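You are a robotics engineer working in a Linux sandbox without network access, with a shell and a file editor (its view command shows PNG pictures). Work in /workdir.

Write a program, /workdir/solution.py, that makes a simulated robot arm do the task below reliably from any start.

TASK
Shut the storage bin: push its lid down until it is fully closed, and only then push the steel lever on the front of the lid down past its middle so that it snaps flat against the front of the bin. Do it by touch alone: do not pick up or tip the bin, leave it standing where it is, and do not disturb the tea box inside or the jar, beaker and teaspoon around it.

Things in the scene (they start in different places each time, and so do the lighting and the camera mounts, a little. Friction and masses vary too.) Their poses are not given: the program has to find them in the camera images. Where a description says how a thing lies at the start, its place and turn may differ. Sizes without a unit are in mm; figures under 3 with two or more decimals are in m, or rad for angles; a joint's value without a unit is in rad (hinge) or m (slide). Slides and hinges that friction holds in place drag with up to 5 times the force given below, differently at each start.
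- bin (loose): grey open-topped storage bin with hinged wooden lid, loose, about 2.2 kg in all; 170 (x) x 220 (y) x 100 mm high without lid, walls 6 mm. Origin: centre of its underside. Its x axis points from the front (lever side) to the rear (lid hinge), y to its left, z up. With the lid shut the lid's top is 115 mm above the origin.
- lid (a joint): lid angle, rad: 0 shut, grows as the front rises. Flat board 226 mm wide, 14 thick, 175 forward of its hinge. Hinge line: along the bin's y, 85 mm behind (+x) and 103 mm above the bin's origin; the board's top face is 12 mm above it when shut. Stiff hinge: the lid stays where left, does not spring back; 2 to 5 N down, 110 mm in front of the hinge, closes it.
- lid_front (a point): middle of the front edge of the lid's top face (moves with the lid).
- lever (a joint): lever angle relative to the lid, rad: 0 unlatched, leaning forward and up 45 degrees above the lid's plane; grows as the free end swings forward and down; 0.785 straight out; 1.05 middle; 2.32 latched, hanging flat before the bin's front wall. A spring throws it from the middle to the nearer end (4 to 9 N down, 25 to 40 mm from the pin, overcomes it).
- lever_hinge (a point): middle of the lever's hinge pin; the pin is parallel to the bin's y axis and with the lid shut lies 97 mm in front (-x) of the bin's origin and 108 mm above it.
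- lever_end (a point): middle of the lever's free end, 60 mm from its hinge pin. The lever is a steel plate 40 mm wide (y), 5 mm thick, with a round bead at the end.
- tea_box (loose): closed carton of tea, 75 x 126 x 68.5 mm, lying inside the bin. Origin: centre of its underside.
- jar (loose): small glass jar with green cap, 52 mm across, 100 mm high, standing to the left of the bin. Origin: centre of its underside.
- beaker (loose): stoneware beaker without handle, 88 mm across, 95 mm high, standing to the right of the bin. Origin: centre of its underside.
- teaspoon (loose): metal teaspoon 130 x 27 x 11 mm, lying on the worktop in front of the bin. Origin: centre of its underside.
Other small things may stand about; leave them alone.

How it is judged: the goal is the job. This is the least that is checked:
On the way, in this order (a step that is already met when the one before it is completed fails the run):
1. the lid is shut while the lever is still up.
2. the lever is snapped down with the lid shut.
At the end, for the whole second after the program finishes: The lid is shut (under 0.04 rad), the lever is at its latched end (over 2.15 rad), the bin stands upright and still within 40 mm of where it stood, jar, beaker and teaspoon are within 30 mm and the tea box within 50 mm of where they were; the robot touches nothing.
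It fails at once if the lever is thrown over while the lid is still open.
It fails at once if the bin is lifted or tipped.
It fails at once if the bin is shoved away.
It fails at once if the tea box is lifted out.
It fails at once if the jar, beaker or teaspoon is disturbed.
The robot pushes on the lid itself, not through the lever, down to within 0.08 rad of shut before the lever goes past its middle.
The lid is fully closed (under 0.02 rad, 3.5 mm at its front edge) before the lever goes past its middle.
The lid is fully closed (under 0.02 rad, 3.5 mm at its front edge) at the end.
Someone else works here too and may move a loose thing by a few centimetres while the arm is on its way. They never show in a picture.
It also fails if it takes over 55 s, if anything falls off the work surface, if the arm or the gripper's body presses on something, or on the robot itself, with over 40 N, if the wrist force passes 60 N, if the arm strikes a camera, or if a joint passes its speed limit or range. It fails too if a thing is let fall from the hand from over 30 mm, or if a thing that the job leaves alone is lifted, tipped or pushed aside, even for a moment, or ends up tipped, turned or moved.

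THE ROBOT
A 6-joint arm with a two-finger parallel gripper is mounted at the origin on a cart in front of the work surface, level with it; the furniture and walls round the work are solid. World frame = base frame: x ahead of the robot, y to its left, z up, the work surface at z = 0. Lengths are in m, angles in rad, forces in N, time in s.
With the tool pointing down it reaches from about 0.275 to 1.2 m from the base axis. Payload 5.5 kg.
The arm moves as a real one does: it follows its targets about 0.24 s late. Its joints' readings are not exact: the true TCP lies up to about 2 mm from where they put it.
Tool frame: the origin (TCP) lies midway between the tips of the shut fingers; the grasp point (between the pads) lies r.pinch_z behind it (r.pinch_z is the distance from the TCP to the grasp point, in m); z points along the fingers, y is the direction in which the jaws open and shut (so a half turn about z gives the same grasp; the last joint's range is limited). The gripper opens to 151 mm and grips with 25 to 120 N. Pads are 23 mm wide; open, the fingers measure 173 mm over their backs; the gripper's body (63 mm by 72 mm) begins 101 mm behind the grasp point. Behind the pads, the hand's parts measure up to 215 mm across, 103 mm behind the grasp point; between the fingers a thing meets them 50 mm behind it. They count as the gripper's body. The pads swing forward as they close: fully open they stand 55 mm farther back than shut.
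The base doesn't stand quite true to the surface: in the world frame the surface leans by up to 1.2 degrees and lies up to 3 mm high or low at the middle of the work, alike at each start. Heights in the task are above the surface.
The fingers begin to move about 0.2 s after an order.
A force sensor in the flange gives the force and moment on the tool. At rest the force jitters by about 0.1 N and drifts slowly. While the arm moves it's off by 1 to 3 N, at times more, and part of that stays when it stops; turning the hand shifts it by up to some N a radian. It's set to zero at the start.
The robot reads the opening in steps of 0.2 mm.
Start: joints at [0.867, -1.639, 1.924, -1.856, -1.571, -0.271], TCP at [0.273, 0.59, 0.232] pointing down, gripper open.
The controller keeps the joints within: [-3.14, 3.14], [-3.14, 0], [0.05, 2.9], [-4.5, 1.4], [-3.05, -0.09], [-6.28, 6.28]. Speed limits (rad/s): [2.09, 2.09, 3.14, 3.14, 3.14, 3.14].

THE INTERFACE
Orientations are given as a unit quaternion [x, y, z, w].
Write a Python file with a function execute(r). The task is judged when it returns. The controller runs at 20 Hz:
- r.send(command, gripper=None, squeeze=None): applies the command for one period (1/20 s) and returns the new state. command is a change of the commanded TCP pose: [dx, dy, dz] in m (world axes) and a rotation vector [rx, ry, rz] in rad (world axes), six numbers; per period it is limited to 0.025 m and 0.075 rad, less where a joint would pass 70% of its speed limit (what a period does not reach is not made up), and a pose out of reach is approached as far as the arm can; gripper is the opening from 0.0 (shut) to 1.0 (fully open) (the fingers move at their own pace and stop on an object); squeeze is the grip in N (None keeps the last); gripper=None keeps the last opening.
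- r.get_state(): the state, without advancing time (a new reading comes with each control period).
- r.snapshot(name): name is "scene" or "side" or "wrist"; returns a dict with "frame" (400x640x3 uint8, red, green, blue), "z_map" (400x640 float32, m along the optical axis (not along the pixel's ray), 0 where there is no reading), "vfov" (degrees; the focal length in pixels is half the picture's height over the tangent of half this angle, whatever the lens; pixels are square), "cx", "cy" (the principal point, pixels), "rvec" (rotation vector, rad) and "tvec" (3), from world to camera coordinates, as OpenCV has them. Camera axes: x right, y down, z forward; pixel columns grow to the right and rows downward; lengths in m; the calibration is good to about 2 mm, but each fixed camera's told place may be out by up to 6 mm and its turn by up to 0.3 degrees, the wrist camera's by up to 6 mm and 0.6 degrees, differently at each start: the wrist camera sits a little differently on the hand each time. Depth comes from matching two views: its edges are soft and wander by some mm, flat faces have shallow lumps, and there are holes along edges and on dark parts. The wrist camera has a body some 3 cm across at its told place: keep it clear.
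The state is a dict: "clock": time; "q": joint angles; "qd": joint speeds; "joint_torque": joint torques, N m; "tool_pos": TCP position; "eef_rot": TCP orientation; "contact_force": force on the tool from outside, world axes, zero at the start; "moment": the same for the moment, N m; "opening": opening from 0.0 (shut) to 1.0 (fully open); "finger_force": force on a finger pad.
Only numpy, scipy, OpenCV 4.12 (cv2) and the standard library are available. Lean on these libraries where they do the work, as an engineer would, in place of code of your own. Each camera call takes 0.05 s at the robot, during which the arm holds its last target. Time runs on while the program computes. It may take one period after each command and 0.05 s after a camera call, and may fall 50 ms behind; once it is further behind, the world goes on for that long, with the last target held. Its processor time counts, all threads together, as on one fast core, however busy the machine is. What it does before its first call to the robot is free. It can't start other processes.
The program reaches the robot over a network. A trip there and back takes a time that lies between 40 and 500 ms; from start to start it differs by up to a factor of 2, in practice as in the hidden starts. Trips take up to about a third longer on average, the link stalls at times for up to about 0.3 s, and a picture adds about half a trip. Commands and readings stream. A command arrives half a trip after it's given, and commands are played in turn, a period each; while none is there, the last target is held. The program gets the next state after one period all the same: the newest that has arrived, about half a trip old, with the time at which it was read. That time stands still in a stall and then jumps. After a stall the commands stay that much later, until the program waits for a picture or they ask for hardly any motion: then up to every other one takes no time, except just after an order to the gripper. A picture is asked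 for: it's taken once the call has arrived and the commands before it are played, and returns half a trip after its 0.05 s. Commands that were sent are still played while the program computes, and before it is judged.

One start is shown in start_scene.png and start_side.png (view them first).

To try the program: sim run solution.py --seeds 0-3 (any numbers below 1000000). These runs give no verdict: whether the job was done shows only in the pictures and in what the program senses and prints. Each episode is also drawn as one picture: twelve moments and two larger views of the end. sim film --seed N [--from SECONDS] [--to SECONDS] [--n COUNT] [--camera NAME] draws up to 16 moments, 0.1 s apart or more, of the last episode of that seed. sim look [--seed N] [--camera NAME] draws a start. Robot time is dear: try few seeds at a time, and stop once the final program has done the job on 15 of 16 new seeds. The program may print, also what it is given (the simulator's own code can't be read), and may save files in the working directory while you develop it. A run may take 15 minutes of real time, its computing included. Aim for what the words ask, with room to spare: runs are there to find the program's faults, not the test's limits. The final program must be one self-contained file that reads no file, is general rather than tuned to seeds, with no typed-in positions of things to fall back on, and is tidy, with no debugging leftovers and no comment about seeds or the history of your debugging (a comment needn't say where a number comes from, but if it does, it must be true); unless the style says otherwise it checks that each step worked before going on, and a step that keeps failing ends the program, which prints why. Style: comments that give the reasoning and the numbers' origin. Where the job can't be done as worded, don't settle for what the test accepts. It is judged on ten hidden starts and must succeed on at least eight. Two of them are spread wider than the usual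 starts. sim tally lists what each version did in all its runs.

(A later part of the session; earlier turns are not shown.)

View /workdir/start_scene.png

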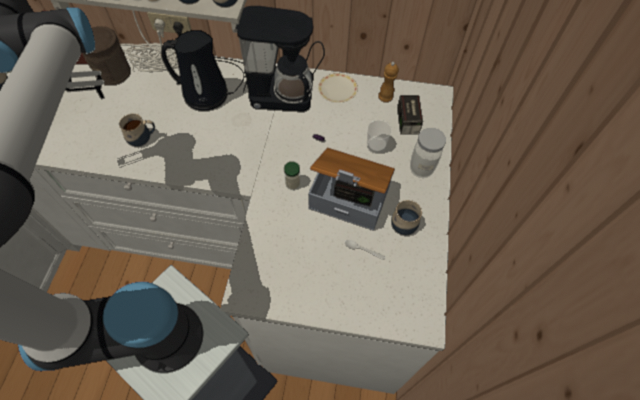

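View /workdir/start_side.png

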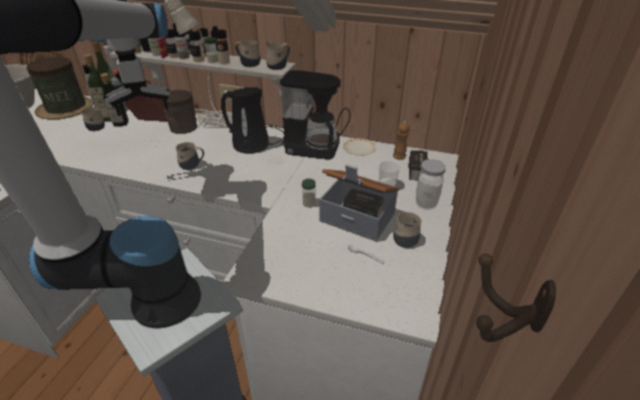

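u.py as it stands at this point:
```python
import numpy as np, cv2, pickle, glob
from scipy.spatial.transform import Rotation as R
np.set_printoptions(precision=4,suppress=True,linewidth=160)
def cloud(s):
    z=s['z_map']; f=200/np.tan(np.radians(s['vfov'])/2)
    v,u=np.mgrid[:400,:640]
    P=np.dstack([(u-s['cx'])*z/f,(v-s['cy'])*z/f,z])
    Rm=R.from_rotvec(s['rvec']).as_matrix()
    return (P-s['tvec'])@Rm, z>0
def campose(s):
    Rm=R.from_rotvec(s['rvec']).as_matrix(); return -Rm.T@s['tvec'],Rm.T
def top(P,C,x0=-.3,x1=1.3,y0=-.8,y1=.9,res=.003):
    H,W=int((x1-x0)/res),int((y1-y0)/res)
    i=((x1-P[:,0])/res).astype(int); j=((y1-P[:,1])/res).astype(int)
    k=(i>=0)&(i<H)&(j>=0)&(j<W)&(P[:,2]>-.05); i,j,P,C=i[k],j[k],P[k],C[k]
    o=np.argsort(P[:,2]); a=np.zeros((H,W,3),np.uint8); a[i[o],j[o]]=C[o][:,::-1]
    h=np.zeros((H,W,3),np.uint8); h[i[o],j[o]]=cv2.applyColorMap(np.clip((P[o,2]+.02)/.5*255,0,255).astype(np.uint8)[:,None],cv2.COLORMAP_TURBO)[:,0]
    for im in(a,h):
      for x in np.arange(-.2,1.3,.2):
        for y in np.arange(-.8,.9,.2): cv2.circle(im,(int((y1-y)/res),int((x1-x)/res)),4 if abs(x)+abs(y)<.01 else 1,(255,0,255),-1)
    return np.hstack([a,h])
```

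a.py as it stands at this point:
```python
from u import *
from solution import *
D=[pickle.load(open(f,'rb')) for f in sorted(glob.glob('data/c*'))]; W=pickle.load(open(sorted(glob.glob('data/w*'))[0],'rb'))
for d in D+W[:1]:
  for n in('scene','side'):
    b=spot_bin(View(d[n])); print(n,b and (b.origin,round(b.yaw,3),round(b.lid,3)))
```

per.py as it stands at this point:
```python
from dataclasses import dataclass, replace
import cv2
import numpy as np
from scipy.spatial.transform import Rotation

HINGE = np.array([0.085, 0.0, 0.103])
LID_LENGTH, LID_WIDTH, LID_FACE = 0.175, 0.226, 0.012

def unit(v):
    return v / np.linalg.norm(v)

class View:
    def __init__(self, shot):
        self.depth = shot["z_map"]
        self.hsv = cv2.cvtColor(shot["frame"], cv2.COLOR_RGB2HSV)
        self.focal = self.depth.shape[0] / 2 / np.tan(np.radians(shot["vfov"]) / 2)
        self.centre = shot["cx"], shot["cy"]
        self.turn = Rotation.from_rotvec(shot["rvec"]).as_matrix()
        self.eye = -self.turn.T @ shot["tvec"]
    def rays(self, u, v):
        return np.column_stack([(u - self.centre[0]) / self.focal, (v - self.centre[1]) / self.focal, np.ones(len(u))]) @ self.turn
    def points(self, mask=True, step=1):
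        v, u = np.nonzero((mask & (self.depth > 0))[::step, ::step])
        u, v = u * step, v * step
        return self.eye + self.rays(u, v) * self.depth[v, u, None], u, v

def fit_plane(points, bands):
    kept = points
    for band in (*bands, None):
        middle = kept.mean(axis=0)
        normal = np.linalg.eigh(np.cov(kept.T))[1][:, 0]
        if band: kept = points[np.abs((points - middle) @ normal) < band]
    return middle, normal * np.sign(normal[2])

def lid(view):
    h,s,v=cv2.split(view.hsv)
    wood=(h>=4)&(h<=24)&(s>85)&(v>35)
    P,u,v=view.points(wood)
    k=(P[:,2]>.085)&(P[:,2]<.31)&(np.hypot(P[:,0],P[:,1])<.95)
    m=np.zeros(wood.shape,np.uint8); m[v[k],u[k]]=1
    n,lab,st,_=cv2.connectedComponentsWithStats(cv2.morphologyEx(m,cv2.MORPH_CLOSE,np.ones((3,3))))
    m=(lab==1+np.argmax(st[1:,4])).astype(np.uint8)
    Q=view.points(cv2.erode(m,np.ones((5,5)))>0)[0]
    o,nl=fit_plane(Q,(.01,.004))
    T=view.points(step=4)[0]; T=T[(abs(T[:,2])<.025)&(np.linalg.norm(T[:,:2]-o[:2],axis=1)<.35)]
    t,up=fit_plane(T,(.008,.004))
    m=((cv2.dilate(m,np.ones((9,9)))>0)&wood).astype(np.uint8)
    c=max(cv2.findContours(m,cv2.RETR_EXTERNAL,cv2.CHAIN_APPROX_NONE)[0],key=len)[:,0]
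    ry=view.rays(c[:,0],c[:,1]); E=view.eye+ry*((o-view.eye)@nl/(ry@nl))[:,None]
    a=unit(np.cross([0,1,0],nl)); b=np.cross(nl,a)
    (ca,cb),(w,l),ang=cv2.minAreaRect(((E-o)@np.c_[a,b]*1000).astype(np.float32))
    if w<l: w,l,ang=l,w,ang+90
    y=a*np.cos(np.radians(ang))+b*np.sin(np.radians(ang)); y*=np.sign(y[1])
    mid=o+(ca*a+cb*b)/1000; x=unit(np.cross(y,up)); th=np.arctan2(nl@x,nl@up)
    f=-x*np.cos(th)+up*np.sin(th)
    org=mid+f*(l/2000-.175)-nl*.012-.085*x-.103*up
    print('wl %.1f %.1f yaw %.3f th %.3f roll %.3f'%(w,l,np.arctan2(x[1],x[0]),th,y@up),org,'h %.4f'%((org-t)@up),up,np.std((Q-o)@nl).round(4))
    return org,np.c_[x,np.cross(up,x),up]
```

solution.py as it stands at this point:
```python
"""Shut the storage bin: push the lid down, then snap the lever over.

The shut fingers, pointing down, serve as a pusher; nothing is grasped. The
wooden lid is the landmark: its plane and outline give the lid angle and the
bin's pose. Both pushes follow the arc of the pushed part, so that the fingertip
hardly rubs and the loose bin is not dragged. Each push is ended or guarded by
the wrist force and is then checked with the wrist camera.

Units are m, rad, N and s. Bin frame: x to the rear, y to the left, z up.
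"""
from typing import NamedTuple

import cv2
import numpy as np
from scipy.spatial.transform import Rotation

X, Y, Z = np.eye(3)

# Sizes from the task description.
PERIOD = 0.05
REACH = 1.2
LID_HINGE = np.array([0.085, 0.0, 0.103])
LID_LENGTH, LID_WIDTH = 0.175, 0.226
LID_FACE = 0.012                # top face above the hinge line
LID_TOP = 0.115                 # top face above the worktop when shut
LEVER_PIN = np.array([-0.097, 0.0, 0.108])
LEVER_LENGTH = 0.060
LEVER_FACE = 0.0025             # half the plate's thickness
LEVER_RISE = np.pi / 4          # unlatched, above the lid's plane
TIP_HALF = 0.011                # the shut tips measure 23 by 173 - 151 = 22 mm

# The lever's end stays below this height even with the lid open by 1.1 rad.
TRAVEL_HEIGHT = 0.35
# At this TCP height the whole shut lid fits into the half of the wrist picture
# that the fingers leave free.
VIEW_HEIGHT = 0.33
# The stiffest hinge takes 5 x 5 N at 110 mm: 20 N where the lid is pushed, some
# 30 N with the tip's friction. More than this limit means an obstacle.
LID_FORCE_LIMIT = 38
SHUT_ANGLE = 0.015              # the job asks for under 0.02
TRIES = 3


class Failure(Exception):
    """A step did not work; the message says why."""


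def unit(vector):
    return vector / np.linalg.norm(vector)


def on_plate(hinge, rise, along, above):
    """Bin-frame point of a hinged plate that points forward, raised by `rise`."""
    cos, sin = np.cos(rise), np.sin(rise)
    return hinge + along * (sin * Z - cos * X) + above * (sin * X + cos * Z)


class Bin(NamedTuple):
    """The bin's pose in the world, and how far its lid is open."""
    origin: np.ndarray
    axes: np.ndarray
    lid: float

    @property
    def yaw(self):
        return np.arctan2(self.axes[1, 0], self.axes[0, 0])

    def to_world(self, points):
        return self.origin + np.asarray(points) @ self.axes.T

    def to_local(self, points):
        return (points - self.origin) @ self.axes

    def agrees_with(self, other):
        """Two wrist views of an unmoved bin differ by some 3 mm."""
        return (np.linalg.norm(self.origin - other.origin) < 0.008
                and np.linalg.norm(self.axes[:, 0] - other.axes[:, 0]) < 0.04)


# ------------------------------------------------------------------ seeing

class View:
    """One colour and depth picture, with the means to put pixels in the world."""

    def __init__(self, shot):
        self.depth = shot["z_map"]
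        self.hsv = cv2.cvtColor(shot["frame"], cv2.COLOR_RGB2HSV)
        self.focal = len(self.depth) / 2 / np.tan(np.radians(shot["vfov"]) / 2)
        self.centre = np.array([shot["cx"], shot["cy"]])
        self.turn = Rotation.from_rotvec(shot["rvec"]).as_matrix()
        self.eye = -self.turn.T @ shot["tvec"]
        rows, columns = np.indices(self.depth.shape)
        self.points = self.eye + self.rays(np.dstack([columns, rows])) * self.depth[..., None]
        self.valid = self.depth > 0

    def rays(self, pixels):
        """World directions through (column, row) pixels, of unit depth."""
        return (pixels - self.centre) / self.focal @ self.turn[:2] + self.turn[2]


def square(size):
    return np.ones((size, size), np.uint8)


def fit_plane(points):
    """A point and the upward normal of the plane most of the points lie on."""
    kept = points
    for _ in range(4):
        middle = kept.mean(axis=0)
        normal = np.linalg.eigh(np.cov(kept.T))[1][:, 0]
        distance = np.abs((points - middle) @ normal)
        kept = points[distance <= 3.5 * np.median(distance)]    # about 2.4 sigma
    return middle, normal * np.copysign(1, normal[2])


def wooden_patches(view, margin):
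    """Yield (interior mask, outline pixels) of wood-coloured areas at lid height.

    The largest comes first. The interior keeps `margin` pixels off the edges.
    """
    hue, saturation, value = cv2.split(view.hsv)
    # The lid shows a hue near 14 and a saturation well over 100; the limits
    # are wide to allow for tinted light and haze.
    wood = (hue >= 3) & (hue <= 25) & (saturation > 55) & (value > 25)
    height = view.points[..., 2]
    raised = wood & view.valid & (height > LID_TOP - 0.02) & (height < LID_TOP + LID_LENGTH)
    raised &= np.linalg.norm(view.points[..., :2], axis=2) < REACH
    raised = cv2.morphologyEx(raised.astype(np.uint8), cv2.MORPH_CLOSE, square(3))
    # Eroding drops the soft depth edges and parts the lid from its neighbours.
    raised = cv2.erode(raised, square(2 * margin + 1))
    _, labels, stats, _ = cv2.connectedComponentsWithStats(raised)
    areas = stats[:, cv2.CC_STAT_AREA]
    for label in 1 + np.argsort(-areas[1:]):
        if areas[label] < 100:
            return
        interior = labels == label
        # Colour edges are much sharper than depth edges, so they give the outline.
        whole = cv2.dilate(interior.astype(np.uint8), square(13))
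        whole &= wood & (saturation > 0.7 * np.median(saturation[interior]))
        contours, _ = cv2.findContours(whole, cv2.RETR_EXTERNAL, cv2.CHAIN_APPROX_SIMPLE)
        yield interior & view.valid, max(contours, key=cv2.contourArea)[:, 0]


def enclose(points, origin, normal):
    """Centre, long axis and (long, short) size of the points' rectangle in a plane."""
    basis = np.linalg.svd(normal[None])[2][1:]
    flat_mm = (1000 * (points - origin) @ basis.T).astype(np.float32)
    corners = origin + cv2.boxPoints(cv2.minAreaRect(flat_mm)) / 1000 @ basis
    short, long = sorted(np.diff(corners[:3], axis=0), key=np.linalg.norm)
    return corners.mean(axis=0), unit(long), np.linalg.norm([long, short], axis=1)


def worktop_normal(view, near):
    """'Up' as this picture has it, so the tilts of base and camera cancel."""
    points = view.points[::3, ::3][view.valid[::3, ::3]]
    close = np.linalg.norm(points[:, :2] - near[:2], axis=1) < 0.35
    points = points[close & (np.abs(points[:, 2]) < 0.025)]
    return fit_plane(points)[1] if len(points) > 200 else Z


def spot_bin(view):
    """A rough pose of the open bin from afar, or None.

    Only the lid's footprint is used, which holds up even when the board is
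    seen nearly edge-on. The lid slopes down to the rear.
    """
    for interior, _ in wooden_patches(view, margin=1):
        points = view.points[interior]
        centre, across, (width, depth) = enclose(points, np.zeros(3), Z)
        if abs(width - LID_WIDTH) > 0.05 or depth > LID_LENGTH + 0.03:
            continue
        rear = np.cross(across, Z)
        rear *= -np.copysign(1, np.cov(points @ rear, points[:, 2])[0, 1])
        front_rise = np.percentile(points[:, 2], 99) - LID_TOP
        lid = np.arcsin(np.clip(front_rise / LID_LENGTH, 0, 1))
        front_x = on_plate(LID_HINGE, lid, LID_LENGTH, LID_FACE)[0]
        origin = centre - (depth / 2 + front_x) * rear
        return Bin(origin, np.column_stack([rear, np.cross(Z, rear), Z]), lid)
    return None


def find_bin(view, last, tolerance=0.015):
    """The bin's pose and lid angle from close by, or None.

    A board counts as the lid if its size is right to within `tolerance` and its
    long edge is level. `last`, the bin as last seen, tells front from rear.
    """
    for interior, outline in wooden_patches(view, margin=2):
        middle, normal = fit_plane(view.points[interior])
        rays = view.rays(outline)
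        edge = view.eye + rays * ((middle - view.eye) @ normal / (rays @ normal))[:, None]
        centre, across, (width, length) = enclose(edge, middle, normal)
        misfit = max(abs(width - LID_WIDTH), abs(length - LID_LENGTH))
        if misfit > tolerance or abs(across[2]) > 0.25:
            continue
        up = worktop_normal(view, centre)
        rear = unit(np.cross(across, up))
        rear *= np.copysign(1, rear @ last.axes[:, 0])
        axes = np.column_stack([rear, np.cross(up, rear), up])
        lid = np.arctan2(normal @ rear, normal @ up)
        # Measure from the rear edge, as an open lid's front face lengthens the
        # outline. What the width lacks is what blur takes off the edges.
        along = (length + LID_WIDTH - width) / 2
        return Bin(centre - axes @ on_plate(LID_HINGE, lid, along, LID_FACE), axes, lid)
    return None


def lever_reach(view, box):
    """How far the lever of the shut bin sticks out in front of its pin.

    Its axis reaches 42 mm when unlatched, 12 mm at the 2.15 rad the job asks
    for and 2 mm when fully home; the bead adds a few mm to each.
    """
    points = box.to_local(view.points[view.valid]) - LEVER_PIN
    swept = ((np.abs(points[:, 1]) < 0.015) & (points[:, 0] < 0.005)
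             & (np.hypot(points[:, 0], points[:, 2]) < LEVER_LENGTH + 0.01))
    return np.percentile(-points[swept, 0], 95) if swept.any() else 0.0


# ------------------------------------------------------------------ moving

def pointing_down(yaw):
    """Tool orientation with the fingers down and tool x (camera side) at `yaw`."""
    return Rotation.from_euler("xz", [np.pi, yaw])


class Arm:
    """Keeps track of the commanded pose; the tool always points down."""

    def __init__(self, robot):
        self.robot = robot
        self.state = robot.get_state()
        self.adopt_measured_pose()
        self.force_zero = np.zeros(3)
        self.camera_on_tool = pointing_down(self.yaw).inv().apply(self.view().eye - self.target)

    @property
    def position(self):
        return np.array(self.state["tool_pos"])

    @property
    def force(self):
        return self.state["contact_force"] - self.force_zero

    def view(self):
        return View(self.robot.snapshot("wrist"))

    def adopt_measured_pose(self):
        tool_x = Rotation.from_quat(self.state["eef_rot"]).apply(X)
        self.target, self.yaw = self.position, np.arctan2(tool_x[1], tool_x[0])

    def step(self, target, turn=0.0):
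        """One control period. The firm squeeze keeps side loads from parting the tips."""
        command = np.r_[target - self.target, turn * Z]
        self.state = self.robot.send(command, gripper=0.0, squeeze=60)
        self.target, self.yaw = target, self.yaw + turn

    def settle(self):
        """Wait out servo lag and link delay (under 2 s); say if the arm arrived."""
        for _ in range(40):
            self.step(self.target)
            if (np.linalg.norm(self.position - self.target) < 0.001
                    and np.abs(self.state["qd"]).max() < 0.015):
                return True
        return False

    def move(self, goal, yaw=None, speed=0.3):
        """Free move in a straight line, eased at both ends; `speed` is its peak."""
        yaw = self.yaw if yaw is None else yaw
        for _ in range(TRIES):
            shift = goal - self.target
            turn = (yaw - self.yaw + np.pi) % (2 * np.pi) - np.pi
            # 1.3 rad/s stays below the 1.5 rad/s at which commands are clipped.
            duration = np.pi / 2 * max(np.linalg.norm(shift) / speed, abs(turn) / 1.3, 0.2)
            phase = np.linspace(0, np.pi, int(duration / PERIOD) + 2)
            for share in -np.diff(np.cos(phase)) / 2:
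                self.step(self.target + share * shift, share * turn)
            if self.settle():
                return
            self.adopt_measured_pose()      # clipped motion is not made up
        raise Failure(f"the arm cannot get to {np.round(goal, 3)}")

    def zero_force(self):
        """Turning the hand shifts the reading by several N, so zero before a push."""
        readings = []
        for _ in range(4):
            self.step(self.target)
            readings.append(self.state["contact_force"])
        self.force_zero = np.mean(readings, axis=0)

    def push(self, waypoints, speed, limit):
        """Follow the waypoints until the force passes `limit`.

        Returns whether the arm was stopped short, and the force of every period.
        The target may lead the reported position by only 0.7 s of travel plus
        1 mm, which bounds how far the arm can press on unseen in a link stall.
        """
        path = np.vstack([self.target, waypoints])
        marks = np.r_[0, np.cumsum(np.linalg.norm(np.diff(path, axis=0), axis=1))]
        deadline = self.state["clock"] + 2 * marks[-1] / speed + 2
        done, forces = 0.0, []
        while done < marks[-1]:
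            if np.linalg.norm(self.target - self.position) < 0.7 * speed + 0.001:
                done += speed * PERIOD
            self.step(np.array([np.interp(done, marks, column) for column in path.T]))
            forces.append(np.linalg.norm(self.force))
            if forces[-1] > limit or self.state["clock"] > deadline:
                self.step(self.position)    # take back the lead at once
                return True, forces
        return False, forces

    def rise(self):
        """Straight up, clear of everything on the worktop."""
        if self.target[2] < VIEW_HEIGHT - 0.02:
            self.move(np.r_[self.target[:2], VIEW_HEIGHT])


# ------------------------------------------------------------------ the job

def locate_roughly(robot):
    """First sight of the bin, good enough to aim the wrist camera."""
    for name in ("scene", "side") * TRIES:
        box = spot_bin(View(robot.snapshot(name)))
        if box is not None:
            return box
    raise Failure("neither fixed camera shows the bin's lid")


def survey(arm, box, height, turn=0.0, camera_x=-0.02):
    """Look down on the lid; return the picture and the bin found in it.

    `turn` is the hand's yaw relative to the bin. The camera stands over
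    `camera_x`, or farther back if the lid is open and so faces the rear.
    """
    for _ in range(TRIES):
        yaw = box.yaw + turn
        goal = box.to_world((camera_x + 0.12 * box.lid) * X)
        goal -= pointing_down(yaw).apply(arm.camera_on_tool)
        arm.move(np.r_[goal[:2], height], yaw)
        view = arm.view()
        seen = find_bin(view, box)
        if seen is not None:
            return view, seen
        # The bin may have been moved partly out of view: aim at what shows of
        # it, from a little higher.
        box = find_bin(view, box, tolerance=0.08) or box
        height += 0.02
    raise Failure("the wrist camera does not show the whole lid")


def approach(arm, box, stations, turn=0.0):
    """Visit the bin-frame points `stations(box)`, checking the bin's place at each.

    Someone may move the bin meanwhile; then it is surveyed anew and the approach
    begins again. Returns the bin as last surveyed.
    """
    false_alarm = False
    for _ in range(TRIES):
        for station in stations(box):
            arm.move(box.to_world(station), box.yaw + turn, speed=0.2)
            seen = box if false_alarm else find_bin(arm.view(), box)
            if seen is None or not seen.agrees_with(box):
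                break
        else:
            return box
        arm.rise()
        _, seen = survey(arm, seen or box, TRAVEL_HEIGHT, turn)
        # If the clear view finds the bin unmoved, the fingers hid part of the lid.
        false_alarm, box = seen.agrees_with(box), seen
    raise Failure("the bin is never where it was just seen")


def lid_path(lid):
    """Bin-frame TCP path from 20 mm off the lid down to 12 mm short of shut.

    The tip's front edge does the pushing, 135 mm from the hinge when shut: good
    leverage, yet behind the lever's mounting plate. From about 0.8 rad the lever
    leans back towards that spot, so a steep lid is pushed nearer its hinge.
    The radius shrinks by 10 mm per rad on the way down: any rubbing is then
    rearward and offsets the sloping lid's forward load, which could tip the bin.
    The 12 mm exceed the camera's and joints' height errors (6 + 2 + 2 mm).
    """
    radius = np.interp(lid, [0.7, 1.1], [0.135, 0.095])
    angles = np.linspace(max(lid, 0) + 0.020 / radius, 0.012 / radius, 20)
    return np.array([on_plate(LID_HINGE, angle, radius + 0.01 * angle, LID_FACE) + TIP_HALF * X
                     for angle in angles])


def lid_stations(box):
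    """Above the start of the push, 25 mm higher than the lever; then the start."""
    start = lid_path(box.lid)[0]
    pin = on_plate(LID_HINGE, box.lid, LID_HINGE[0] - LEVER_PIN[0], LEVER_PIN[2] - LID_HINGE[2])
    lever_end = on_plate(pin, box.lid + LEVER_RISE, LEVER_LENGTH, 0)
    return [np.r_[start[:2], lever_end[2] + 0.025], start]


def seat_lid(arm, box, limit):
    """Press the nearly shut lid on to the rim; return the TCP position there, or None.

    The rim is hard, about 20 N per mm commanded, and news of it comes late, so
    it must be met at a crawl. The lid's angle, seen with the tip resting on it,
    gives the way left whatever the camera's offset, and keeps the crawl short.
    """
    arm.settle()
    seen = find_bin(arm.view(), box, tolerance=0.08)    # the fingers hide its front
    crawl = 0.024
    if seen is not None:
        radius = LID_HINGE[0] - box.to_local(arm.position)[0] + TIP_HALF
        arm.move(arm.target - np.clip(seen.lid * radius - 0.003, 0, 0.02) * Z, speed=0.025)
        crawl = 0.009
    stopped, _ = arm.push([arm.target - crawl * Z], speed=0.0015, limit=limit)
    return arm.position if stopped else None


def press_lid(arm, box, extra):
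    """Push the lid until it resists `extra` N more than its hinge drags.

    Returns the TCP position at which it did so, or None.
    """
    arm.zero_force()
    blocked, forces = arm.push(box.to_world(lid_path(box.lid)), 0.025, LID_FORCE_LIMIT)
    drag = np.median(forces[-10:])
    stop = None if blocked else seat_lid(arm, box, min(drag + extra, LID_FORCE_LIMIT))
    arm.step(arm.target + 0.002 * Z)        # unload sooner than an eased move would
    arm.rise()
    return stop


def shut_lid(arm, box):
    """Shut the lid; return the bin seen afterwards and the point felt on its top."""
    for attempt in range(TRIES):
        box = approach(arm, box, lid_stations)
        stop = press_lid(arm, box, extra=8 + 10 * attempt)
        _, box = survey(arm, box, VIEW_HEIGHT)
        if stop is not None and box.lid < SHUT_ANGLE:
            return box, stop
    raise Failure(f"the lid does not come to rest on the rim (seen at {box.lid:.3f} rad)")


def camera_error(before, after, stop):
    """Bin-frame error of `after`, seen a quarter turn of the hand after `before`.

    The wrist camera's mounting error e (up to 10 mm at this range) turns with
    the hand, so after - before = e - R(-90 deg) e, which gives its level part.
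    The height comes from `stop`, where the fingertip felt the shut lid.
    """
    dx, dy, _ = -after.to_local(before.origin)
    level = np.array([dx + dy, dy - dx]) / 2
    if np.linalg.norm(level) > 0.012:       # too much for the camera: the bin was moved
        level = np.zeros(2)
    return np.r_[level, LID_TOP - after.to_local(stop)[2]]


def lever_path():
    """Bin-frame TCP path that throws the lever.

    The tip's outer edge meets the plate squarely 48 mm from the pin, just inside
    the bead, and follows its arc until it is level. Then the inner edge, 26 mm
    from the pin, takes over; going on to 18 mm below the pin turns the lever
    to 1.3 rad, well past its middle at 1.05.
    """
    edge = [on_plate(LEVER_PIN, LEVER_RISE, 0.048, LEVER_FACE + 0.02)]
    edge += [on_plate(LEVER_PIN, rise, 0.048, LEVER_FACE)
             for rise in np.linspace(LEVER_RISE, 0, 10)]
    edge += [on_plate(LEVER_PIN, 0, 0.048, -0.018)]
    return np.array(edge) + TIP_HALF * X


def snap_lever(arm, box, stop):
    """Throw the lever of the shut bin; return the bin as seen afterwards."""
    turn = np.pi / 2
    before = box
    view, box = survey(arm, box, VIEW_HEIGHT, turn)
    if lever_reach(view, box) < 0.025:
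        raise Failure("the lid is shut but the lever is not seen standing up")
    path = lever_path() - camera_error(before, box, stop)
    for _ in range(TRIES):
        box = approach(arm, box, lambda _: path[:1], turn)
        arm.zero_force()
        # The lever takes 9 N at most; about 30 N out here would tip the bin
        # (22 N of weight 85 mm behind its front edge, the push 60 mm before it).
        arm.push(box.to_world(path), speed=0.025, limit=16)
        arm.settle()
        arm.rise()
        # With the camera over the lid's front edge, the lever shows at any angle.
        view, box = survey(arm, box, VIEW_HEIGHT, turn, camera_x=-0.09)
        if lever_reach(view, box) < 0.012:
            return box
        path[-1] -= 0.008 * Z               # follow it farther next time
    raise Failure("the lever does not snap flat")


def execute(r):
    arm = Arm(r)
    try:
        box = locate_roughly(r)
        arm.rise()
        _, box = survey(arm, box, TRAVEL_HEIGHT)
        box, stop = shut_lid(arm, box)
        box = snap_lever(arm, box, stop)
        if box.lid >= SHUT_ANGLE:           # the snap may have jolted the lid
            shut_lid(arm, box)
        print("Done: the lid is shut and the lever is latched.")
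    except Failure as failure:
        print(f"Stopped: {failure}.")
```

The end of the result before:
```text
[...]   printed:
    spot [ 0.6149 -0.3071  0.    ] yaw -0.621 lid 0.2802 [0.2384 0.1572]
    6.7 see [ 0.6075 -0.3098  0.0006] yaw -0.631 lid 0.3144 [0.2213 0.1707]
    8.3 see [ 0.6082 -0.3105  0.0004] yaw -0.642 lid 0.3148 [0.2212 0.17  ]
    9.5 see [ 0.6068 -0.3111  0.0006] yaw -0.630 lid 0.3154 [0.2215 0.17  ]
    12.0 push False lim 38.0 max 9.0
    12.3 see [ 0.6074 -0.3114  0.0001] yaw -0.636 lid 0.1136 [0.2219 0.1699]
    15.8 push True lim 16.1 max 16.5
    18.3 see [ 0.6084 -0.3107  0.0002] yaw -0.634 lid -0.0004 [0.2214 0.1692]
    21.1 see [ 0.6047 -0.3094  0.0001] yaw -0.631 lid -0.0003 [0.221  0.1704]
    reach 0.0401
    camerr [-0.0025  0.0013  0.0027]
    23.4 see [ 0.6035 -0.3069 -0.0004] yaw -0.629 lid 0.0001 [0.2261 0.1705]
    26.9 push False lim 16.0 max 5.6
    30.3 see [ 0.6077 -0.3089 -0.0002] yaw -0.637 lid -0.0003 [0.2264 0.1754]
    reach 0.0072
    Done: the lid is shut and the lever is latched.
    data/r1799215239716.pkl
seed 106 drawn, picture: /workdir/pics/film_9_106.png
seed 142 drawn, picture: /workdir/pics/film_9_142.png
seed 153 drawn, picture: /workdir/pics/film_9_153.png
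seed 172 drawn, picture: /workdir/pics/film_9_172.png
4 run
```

```bash
cd /workdir; cat > a.py <<'E'
from u import *
for f in('data/r1799215214011.pkl','data/r1799215214112.pkl'):
    S=np.array(pickle.load(open(f,'rb'))['s']); print(S[-3:,:4])
S=np.array(pickle.load(open('data/r1799215239422.pkl','rb'))['s']); print(S[60:90:4,:4])
D=[pickle.load(open(f,'rb')) for f in sorted(glob.glob('data/c*'))]; W=pickle.load(open(sorted(glob.glob('data/w*'))[0],'rb'))
Ps=[];Cs=[]
for d in D+W[:1]:
  for n in('scene','side'):
    P,k=cloud(d[n]); z=d[n]['z_map']; g=cv2.morphologyEx(z,cv2.MORPH_GRADIENT,np.ones((3,3))); k&=g<.06; Ps.append(P[k]);Cs.append(d[n]['frame'][k])
P=np.vstack(Ps);C=np.vstack(Cs)
k=(P[:,2]>.4)&(P[:,0]>.1)&(abs(P[:,1]-.1)<.8);P=P[k]
im=np.zeros((700,1500,3),np.uint8)
col=cv2.applyColorMap(np.clip((P[:,2]-.4)/.5*255,0,255).astype(np.uint8)[:,None],cv2.COLORMAP_TURBO)[:,0]
i=((1.4-P[:,0])*500).astype(int).clip(0,699); im[i,((.9-P[:,1])*500).astype(int)]=col
k=(P[:,1]>.1)&(P[:,1]<.45)&(P[:,0]>.45)
im[((1.2-P[k,2])*500).astype(int).clip(0,699),800+(P[k,0]*500).astype(int)]=col[k]
for x in np.arange(0,1.4,.1):
  for y in np.arange(-.6,.9,.1): cv2.circle(im,(int((.9-y)*500),int((1.4-x)*500)),3 if abs(y)<.01 else 1,(255,255,255),-1)
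  for z in np.arange(0,1.2,.1): cv2.circle(im,(800+int(x*500),int((1.2-z)*500)),1,(255,255,255),-1)
cr=np.hstack([cv2.resize(d['side']['frame'][0:100,200:450,::-1],None,fx=3,fy=3) for d in D[:2]])
cv2.imwrite('t.png',np.vstack([im,cv2.convertScaleAbs(cr,alpha=1.6)]))
Q=P[k&(P[:,0]<.85)&(P[:,2]>.5)]
for x in np.arange(.66,.85,.02):
    m=abs(Q[:,0]-x)<.01
    if m.any(): print(round(x,2),Q[m].min(0),Q[m].max(0))
E
python3 a.py; sim film --seed 153 --from 3.5 --to 4 --n 4 --camera side; sim look --seed 153 --camera foo
```

View /workdir/t.png

View /workdir/pics/film_9_153.png

```text
[[3.8333 0.4979 0.1983 0.3427]
 [3.8833 0.5049 0.1861 0.3432]
 [3.9333 0.5117 0.174  0.3436]]
[[3.8583 0.4923 0.206  0.3448]
 [3.9083 0.4986 0.1948 0.3452]
 [3.9583 0.5047 0.184  0.3456]]
[[3.3083 0.402  0.3408 0.3376]
 [3.5167 0.4298 0.2869 0.3392]
 [3.7083 0.4557 0.2365 0.3407]
 [3.9083 0.4824 0.1844 0.3421]
 [4.1083 0.508  0.1341 0.3437]
 [4.3167 0.533  0.0848 0.3452]
 [4.5083 0.5539 0.0436 0.3465]
 [4.7083 0.5729 0.0058 0.3476]]
0.68 [0.6743 0.1904 0.6968] [0.6897 0.2397 0.7168]
0.7 [0.6901 0.193  0.6665] [0.7098 0.2615 0.7148]
0.72 [0.7102 0.205  0.6576] [0.7297 0.2616 0.7105]
0.74 [0.73   0.2066 0.6449] [0.7498 0.265  0.7064]
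0.76 [0.7501 0.2078 0.6205] [0.77   0.4492 0.7038]
0.78 [0.77   0.2172 0.6027] [0.79   0.4487 0.6978]
0.8 [0.7901 0.2191 0.5863] [0.8099 0.4482 0.6931]
0.82 [0.81   0.2289 0.5697] [0.8299 0.4498 0.6907]
0.84 [0.83   0.2369 0.5513] [0.8499 0.4468 0.6857]
picture: /workdir/pics/part_0_153.png
refused: cameras: scene, side, wrist
```

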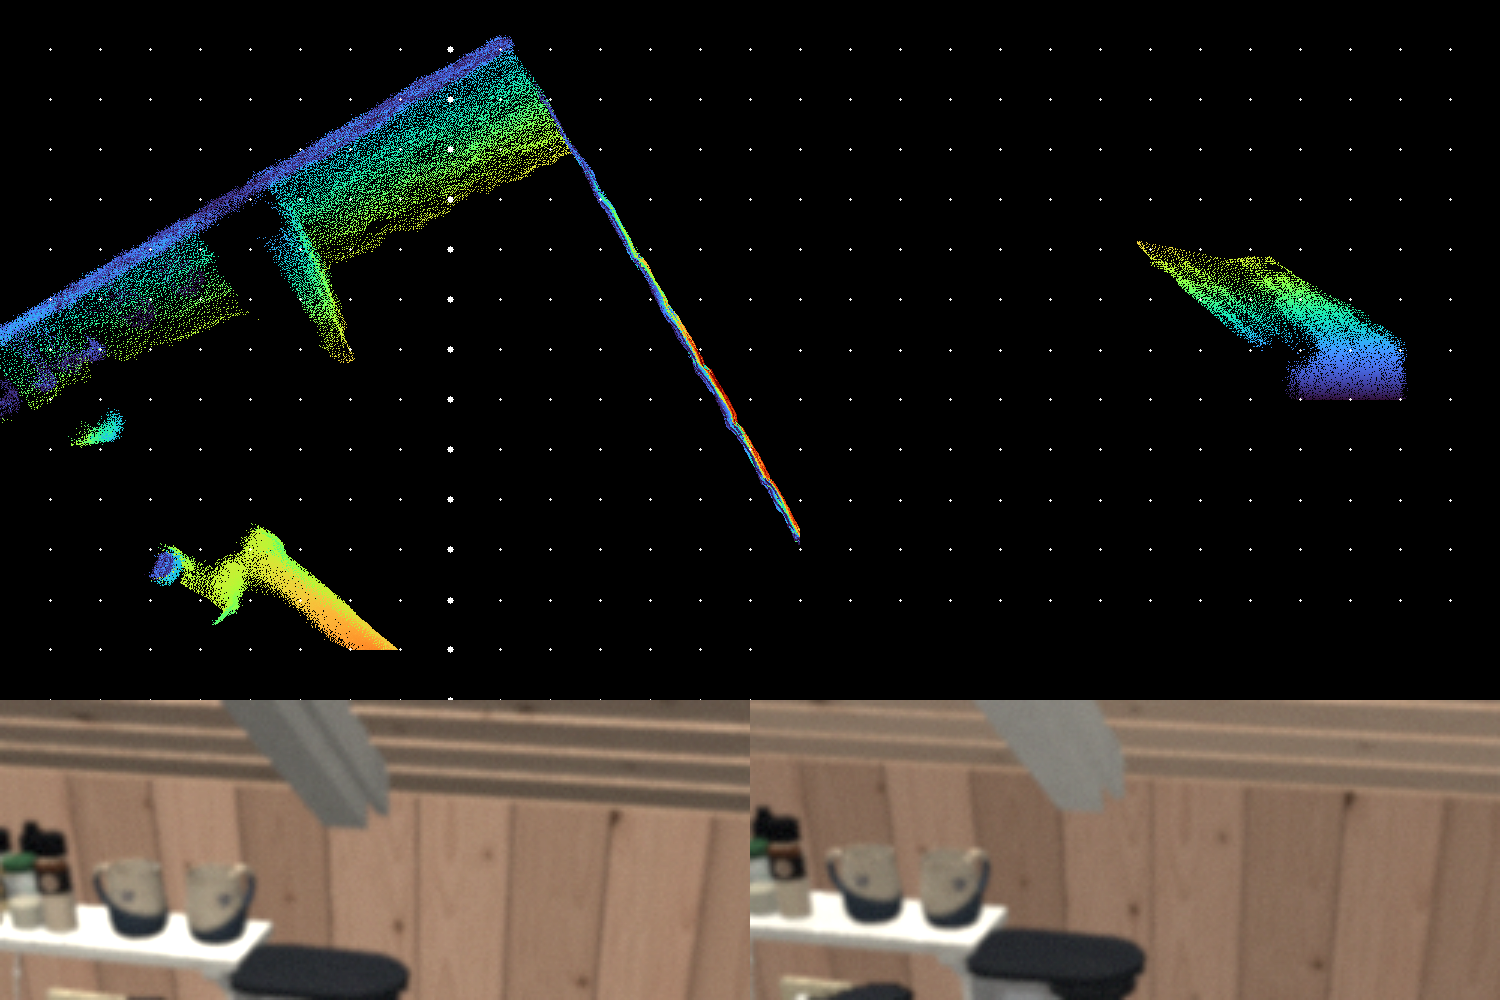

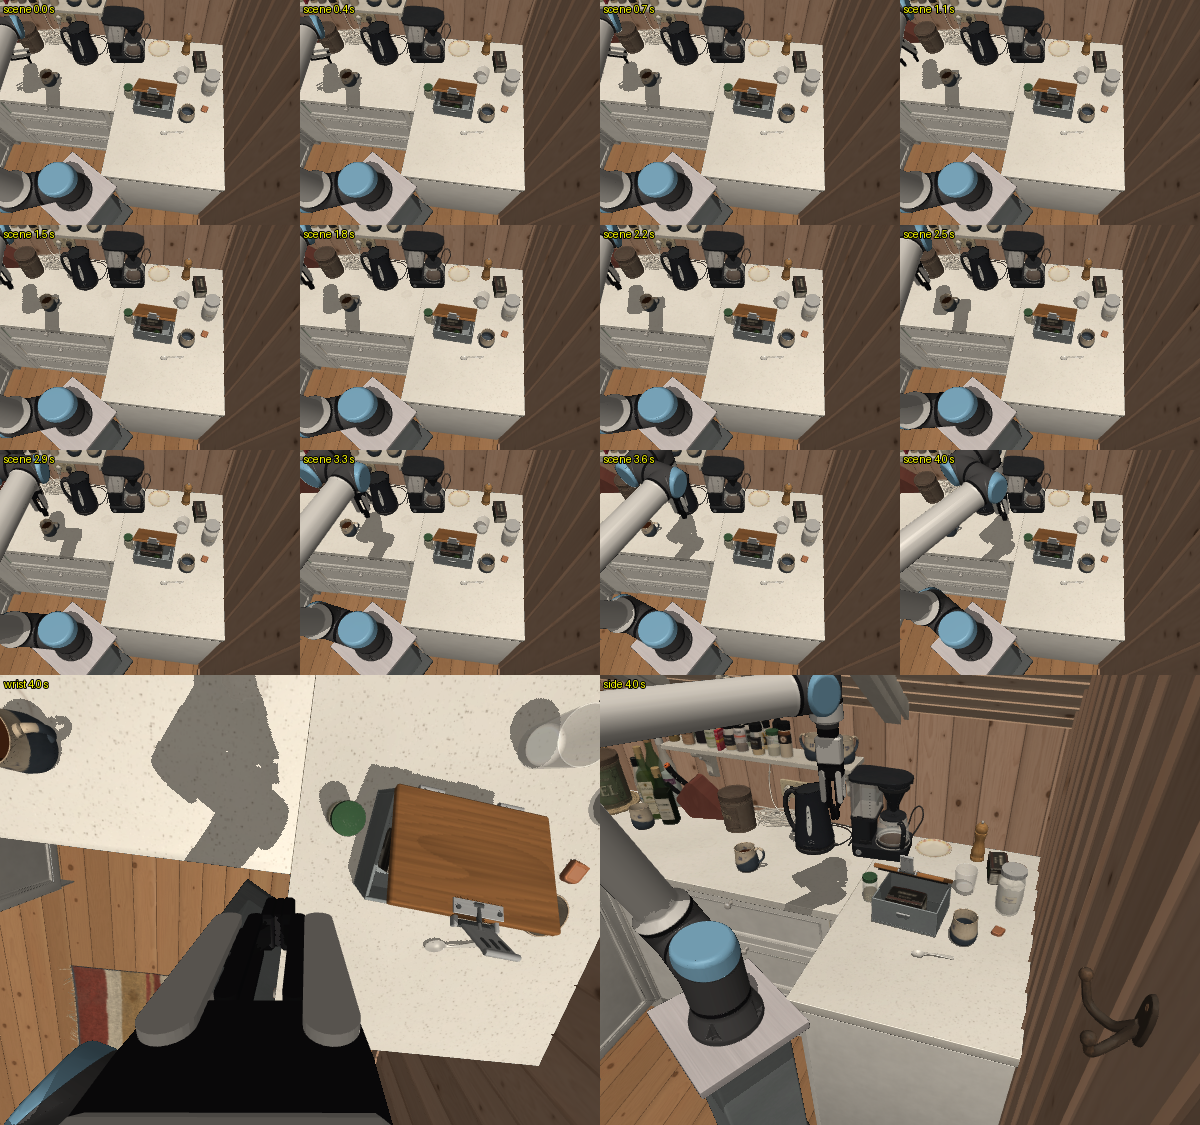

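```bash
cd /workdir; cat > ed.py <<'E'
s=open('solution.py').read()
def rep(a,b):
    global s
    assert s.count(a)==1,a
    s=s.replace(a,b)
def between(a,b,new):
    global s
    i=s.index(a); j=s.index(b,i); s=s[:i]+new+s[j:]
between("# The lever's end stays below","# The stiffest hinge",'''# From this TCP height the whole lid fits into the half of the wrist picture
# that the fingers leave free.
VIEW_HEIGHT = 0.34
# Distance from the base axis at which the hand swings round to the bin: inside
# the roof's limit (see leaning) and well outside the arm's inner reach of 0.275.
SWING_RADIUS = 0.42
''')
rep('cv2.CHAIN_APPROX_SIMPLE','cv2.CHAIN_APPROX_NONE')
rep('''def worktop_normal''','''def fit_outline(edge, origin, normal):
    """As enclose, but each side is put at the median of the outline along it.

    So a brown thing that adjoins the lid in the picture does not widen it.
    """
    centre, long_axis, size = enclose(edge, origin, normal)
    for index, axis in enumerate([long_axis, np.cross(normal, long_axis)]):
        offsets = (edge - centre) @ axis
        low = np.median(offsets[offsets < offsets.min() + 0.01])
        high = np.median(offsets[offsets > offsets.max() - 0.01])
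        centre, size[index] = centre + (low + high) / 2 * axis, high - low
    return centre, long_axis, size


def worktop_normal''')
between('''        if abs(width - LID_WIDTH) > 0.05 or depth''','''        front_x =''','''        front_rise = np.percentile(points[:, 2], 99) - LID_TOP
        lid = np.arcsin(np.clip(front_rise / LID_LENGTH, 0, 1))
        if abs(width - LID_WIDTH) > 0.05 or abs(depth - LID_LENGTH * np.cos(lid)) > 0.06:
            continue
        rear = np.cross(across, Z)
        rear *= -np.copysign(1, np.cov(points @ rear, points[:, 2])[0, 1])
''')
between('''        centre, across, (width, length) = enclose''','''        if misfit''','''        centre, across, (width, length) = fit_outline(edge, middle, normal)
        # The board's front face, where it shows, lengthens the outline.
        misfit = max(abs(width - LID_WIDTH), LID_LENGTH - length,
                     length - LID_LENGTH - LID_THICKNESS)
''')
rep('''        # Measure from the rear edge, as an open lid's front face lengthens the
        # outline. What the width lacks is what blur takes off the edges.
''','''        # Measure from the rear edge, which the front face does not affect. What
        # the width lacks is what blur takes off the edges.
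''')
rep('LID_LENGTH, LID_WIDTH = 0.175, 0.226','LID_LENGTH, LID_WIDTH, LID_THICKNESS = 0.175, 0.226, 0.014')
rep('''differ by some 3 mm."""
        return (np.linalg.norm(self.origin - other.origin) < 0.008''','''differ by a few mm."""
        return (np.linalg.norm((self.origin - other.origin)[:2]) < 0.008''')
between('class Arm:','    @property\n    def position','''def leaning(box):
    """The tilt towards the robot's base that the hand takes when high over the bin.

    The roof slopes down over the worktop: with the hand upright at VIEW_HEIGHT,
    the wrist would meet a rafter 0.54 m from the base axis. The wrist is then
    about 0.6 m above the lid, so this tilt keeps it within some 0.47 m.
    """
    outward = box.origin * [1, 1, 0]
    angle = np.clip((np.linalg.norm(outward) - 0.47) / 0.6, 0, 0.35)
    return Rotation.from_rotvec(angle * np.cross(unit(outward), Z))


def to_polar(point):
    return np.array([np.hypot(point[0], point[1]), np.arctan2(point[1], point[0]), point[2]])


def from_polar(radius, bearing, height):
    return np.array([radius * np.cos(bearing), radius * np.sin(bearing), height])


class Arm:
    """Moves the robot, fingers shut, and keeps track of the commanded pose."""

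    def __init__(self, robot):
        self.robot = robot
        self.state = robot.get_state()
        self.adopt_measured_pose()
        self.force_zero = np.zeros(3)
        self.camera_on_tool = self.attitude.inv().apply(self.view().eye - self.target)

''')
between('    def adopt_measured_pose','    def settle','''    def adopt_measured_pose(self):
        self.target, self.attitude = self.position, Rotation.from_quat(self.state["eef_rot"])

    def step(self, target, turn=(0.0, 0.0, 0.0)):
        """One control period. The firm squeeze keeps side loads from parting the tips."""
        self.state = self.robot.send(np.r_[target - self.target, turn], gripper=0.0, squeeze=60)
        self.target, self.attitude = target, Rotation.from_rotvec(turn) * self.attitude

''')
between('    def move(','            if self.settle():','''    def move(self, goal, attitude, speed=0.3):
        """Free move, eased at both ends; `speed` is about its peak.

        It runs in polar coordinates, so a long move swings round the base.
        """
        for _ in range(TRIES):
            start, end = to_polar(self.target), to_polar(goal)
            distance = np.linalg.norm(goal - self.target)
            turn = (attitude * self.attitude.inv()).as_rotvec()
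            # 1.3 rad/s stays below the 1.5 rad/s at which commands are clipped.
            duration = np.pi / 2 * max(distance / speed, np.linalg.norm(turn) / 1.3, 0.2)
            progress = (1 - np.cos(np.linspace(0, np.pi, int(duration / PERIOD) + 2))) / 2
            for done, share in zip(progress[1:], np.diff(progress)):
                self.step(from_polar(*(start + done * (end - start))), share * turn)
''')
between('''
    def rise(self)''','''

# ------------------------------------------------------------------ the job''','')
between('def survey(','        view = arm.view()','''def lever_clearance(lid):
    """A height 30 mm above the end of the unlatched lever."""
    pin = on_plate(LID_HINGE, lid, LID_HINGE[0] - LEVER_PIN[0], LEVER_PIN[2] - LID_HINGE[2])
    return on_plate(pin, lid + LEVER_RISE, LEVER_LENGTH, 0)[2] + 0.03


def withdraw(arm, box, turn=0.0):
    """Lift the tip straight up until it is clear of the lid and the lever."""
    height = max(arm.target[2], box.origin[2] + lever_clearance(box.lid))
    arm.move(np.r_[arm.target[:2], height], hand_attitude(box, height, turn))


def hand_attitude(box, height, turn):
    """Upright where the pushes take place, leaning away from the roof higher up."""
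    share = np.interp(height, [0.22, 0.29], [0, 1])
    return Rotation.from_rotvec(share * leaning(box).as_rotvec()) * pointing_down(box.yaw + turn)


def survey(arm, box, turn=0.0, camera_x=-0.02):
    """Look down on the lid; return the picture and the bin found in it.

    `turn` is the hand's yaw relative to the bin. The pose is laid out upright,
    the camera over `camera_x` (farther back for an open lid, which faces the
    rear), and is then leant as a whole about the lid's middle.
    """
    height = max(VIEW_HEIGHT, lever_clearance(box.lid) + 0.04)
    for _ in range(TRIES):
        upright, lean = pointing_down(box.yaw + turn), leaning(box)
        pivot = box.to_world(LID_TOP * Z)
        goal = box.to_world((camera_x + 0.12 * box.lid) * X) - upright.apply(arm.camera_on_tool)
        goal[2] = height
        arm.move(pivot + lean.apply(goal - pivot), lean * upright)
''')
rep('arm.move(box.to_world(station), box.yaw + turn, speed=0.2)','arm.move(box.to_world(station), hand_attitude(box, station[2], turn), speed=0.2)')
rep('''        arm.rise()
        _, seen = survey(arm, seen or box, TRAVEL_HEIGHT, turn)''','''        withdraw(arm, box, turn)
        _, seen = survey(arm, seen or box, turn)''')
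between('''    """Above the start of the push''','def seat_lid','''    """Over the start of the push, higher than the lever; then the start itself."""
    start = lid_path(box.lid)[0]
    return [np.r_[start[:2], lever_clearance(box.lid)], start]


''')
rep('''        arm.move(arm.target - np.clip(seen.lid * radius - 0.003, 0, 0.02) * Z, speed=0.025)
''','''        quick = np.clip(seen.lid * radius - 0.003, 0, 0.02)     # all but the last 3 mm
        arm.move(arm.target - quick * Z, arm.attitude, speed=0.025)
''')
rep('''    arm.rise()
    return stop''','''    withdraw(arm, box if blocked else box._replace(lid=0.1))   # at most 12 mm was left
    return stop''')
between('def shut_lid','def lever_path','''def shut_lid(arm, box):
    """Shut the lid; return the bin seen afterwards and the point felt on its top."""
    for attempt in range(TRIES):
        box = approach(arm, box, lid_stations)
        # 8 N is well above the 1 to 3 N by which a moving arm's reading is off.
        stop = press_lid(arm, box, extra=8 + 10 * attempt)
        _, box = survey(arm, box if stop is None else box._replace(lid=0.0))
        if stop is not None and box.lid < SHUT_ANGLE:
            return box, stop
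    raise Failure(f"the lid does not come to rest on the rim (seen at {box.lid:.3f} rad)")


def camera_error(sightings, stop):
    """Tool-frame offset between where the wrist camera shows a thing and where it is.

    The mounting error (up to 10 mm at this range) turns with the hand, so two
    (bin, hand attitude) sightings a quarter turn apart give its part across the
    fingers. The rest follows from `stop`, where the tip felt the shut lid.
    """
    (first, first_hand), (second, second_hand) = sightings
    turned = second_hand.as_matrix()
    error = np.linalg.lstsq(
        np.vstack([turned - first_hand.as_matrix(), turned[2]]),
        np.r_[second.origin - first.origin, LID_TOP - second.to_local(stop)[2]], rcond=None)[0]
    if np.linalg.norm(error[:2]) > 0.013:   # too much for the camera: the bin was moved
        return np.zeros(3)
    return error


''')
between('''    before = box
''','''    for _ in range(TRIES):
        box = approach(arm, box, lambda''','''    sightings = [(box, arm.attitude)]
    view, box = survey(arm, box, turn)
    sightings.append((box, arm.attitude))
    if lever_reach(view, box) < 0.025:
        raise Failure("the lid is shut but the lever is not seen standing up")
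    path = lever_path() - pointing_down(turn).apply(camera_error(sightings, stop))
''')
rep('''        arm.rise()
        # With the camera over the lid's front edge, the lever shows at any angle.
        view, box = survey(arm, box, VIEW_HEIGHT, turn, camera_x=-0.09)''','''        withdraw(arm, box, turn)
        # From over the lid's front edge, or before it, the lever shows at any angle.
        view, box = survey(arm, box, turn, camera_x=-0.09)''')
rep('''        arm.rise()
        _, box = survey(arm, box, TRAVEL_HEIGHT)''','''        bearing = to_polar(arm.target)[1]
        arm.move(from_polar(SWING_RADIUS, bearing, VIEW_HEIGHT), arm.attitude)
        _, box = survey(arm, box)''')
open('solution.py','w').write(s)
s=open('tail.py').read()
s=s.replace('enclose','fit_outline').replace("c[:3]]","st['eef_rot'],st['q']]")
open('tail.py','w').write(s)
E
python3 ed.py; cat solution.py tail.py > dev.py
cat > roof.py <<'E'
from u import *
N=np.array([.866,.5,0]);Lt=np.array([-.5,.866,0])
D=[pickle.load(open(f,'rb')) for f in sorted(glob.glob('data/c*'))]
Ps=[]
for d in D:
    P,k=cloud(d['side']); g=cv2.morphologyEx(d['side']['z_map'],cv2.MORPH_GRADIENT,np.ones((3,3))); Ps.append(P[k&(g<.04)])
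P=np.vstack(Ps); n,l,z=P@N,P@Lt,P[:,2]
k=(z>.56)&(l<-.3)&(l>-.7)&(n>.6); sl,c0=np.polyfit(n[k],z[k],1)
k=(z>.55)&(abs(l+.17)<.15)&(n>.6)&(z<sl*n+c0-.03); l0,l1=np.percentile(l[k],[1,99]); dep=np.percentile(sl*n[k]+c0-z[k],99)
a=np.linspace(0,6.28,24)
def clear(p,rot,H=.48):
    Q=p+rot.apply(np.c_[.055*np.cos(a),.055*np.sin(a),-H+0*a]); g=(sl*(Q@N)+c0-Q[:,2])/np.hypot(1,sl); gr=g-dep/np.hypot(1,sl)
    dl=np.maximum(l0-Q@Lt,Q@Lt-l1)
    return min(g.min(),np.where((dl>0)&(gr>0),np.hypot(dl,gr),np.maximum(dl,gr)).min())
if __name__=='__main__':
    from solution import *
    import solution
    print(sl,c0,l0,l1,dep); dn=pointing_down(0)
    print('hits',clear(np.array([.517,.163,.344]),dn),clear(np.array([.515,.166,.346]),dn),'miss',clear(np.array([.508,.134,.3437]),dn),clear(np.array([.533,.085,.345]),dn))
    class A:
        camera_on_tool=np.array([.0823,.015,-.2235])
        def move(s,p,r): s.W.append((p,r))
        def view(s): pass
    solution.find_bin=lambda v,b,**k:b
    for xy in[(.6,.05),(.657,-.027),(.65,.05),(.68,.1),(.7,.13),(.5,0),(.52,-.3)]:
      out=[]
      for yaw in(-.7,0,.8):
        for lid in(.65,.8):
          b=Bin(np.r_[xy,0],R.from_euler('z',yaw).as_matrix(),lid); m=A(); m.W=[(from_polar(.42,1.137,.34),pointing_down(1.137))]
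          survey(m,b)
          for s in lid_stations(b): m.move(b.to_world(s),hand_attitude(b,s[2],0))
          b=b._replace(lid=0); m.move(b.to_world([-.04,0,.2]),hand_attitude(b,.2,0)); survey(m,b); survey(m,b,1.57); m.move(b.to_world([-.1,0,.16]),hand_attitude(b,.16,1.57)); survey(m,b,1.57,-.09)
          T=[(from_polar(*(to_polar(p)*(1-t)+t*to_polar(q))),R.from_rotvec(t*(s*r.inv()).as_rotvec())*r) for (p,r),(q,s) in zip(m.W,m.W[1:]) for t in np.linspace(0,1,20)]
          out.append('%.3f/%.2f'%(min(clear(*x) for x in T),min(np.hypot(*(p+r.apply([0,0,-.42]))[:2]) for p,r in T)))
      print(xy,out)
E
python3 roof.py
```

```text
-0.7112067980385299 1.2865706399060524 -0.21636473781471127 -0.1392653839165878 0.09796779756219193
hits -0.024915394615403902 -0.02271561698063143 miss -0.02409282413573298 -0.026309058312385482
(0.6, 0.05) ['0.028/0.33', '0.007/0.33', '0.034/0.36', '0.007/0.36', '0.034/0.38', '0.004/0.38']
(0.657, -0.027) ['0.045/0.33', '0.026/0.33', '0.051/0.36', '0.030/0.36', '0.050/0.39', '0.033/0.39']
(0.65, 0.05) ['0.035/0.33', '0.019/0.33', '0.033/0.36', '0.009/0.36', '0.032/0.38', '0.003/0.38']
(0.68, 0.1) ['0.006/0.34', '-0.001/0.34', '0.004/0.36', '-0.010/0.36', '0.003/0.38', '-0.017/0.38']
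(0.7, 0.13) ['-0.012/0.37', '-0.016/0.37', '-0.013/0.38', '-0.027/0.38', '-0.015/0.41', '-0.034/0.41']
(0.5, 0) ['0.014/0.33', '-0.005/0.33', '0.023/0.37', '0.000/0.37', '0.024/0.39', '0.006/0.39']
(0.52, -0.3) ['0.036/0.35', '0.021/0.35', '0.035/0.37', '0.020/0.37', '0.029/0.42', '0.018/0.42']
```

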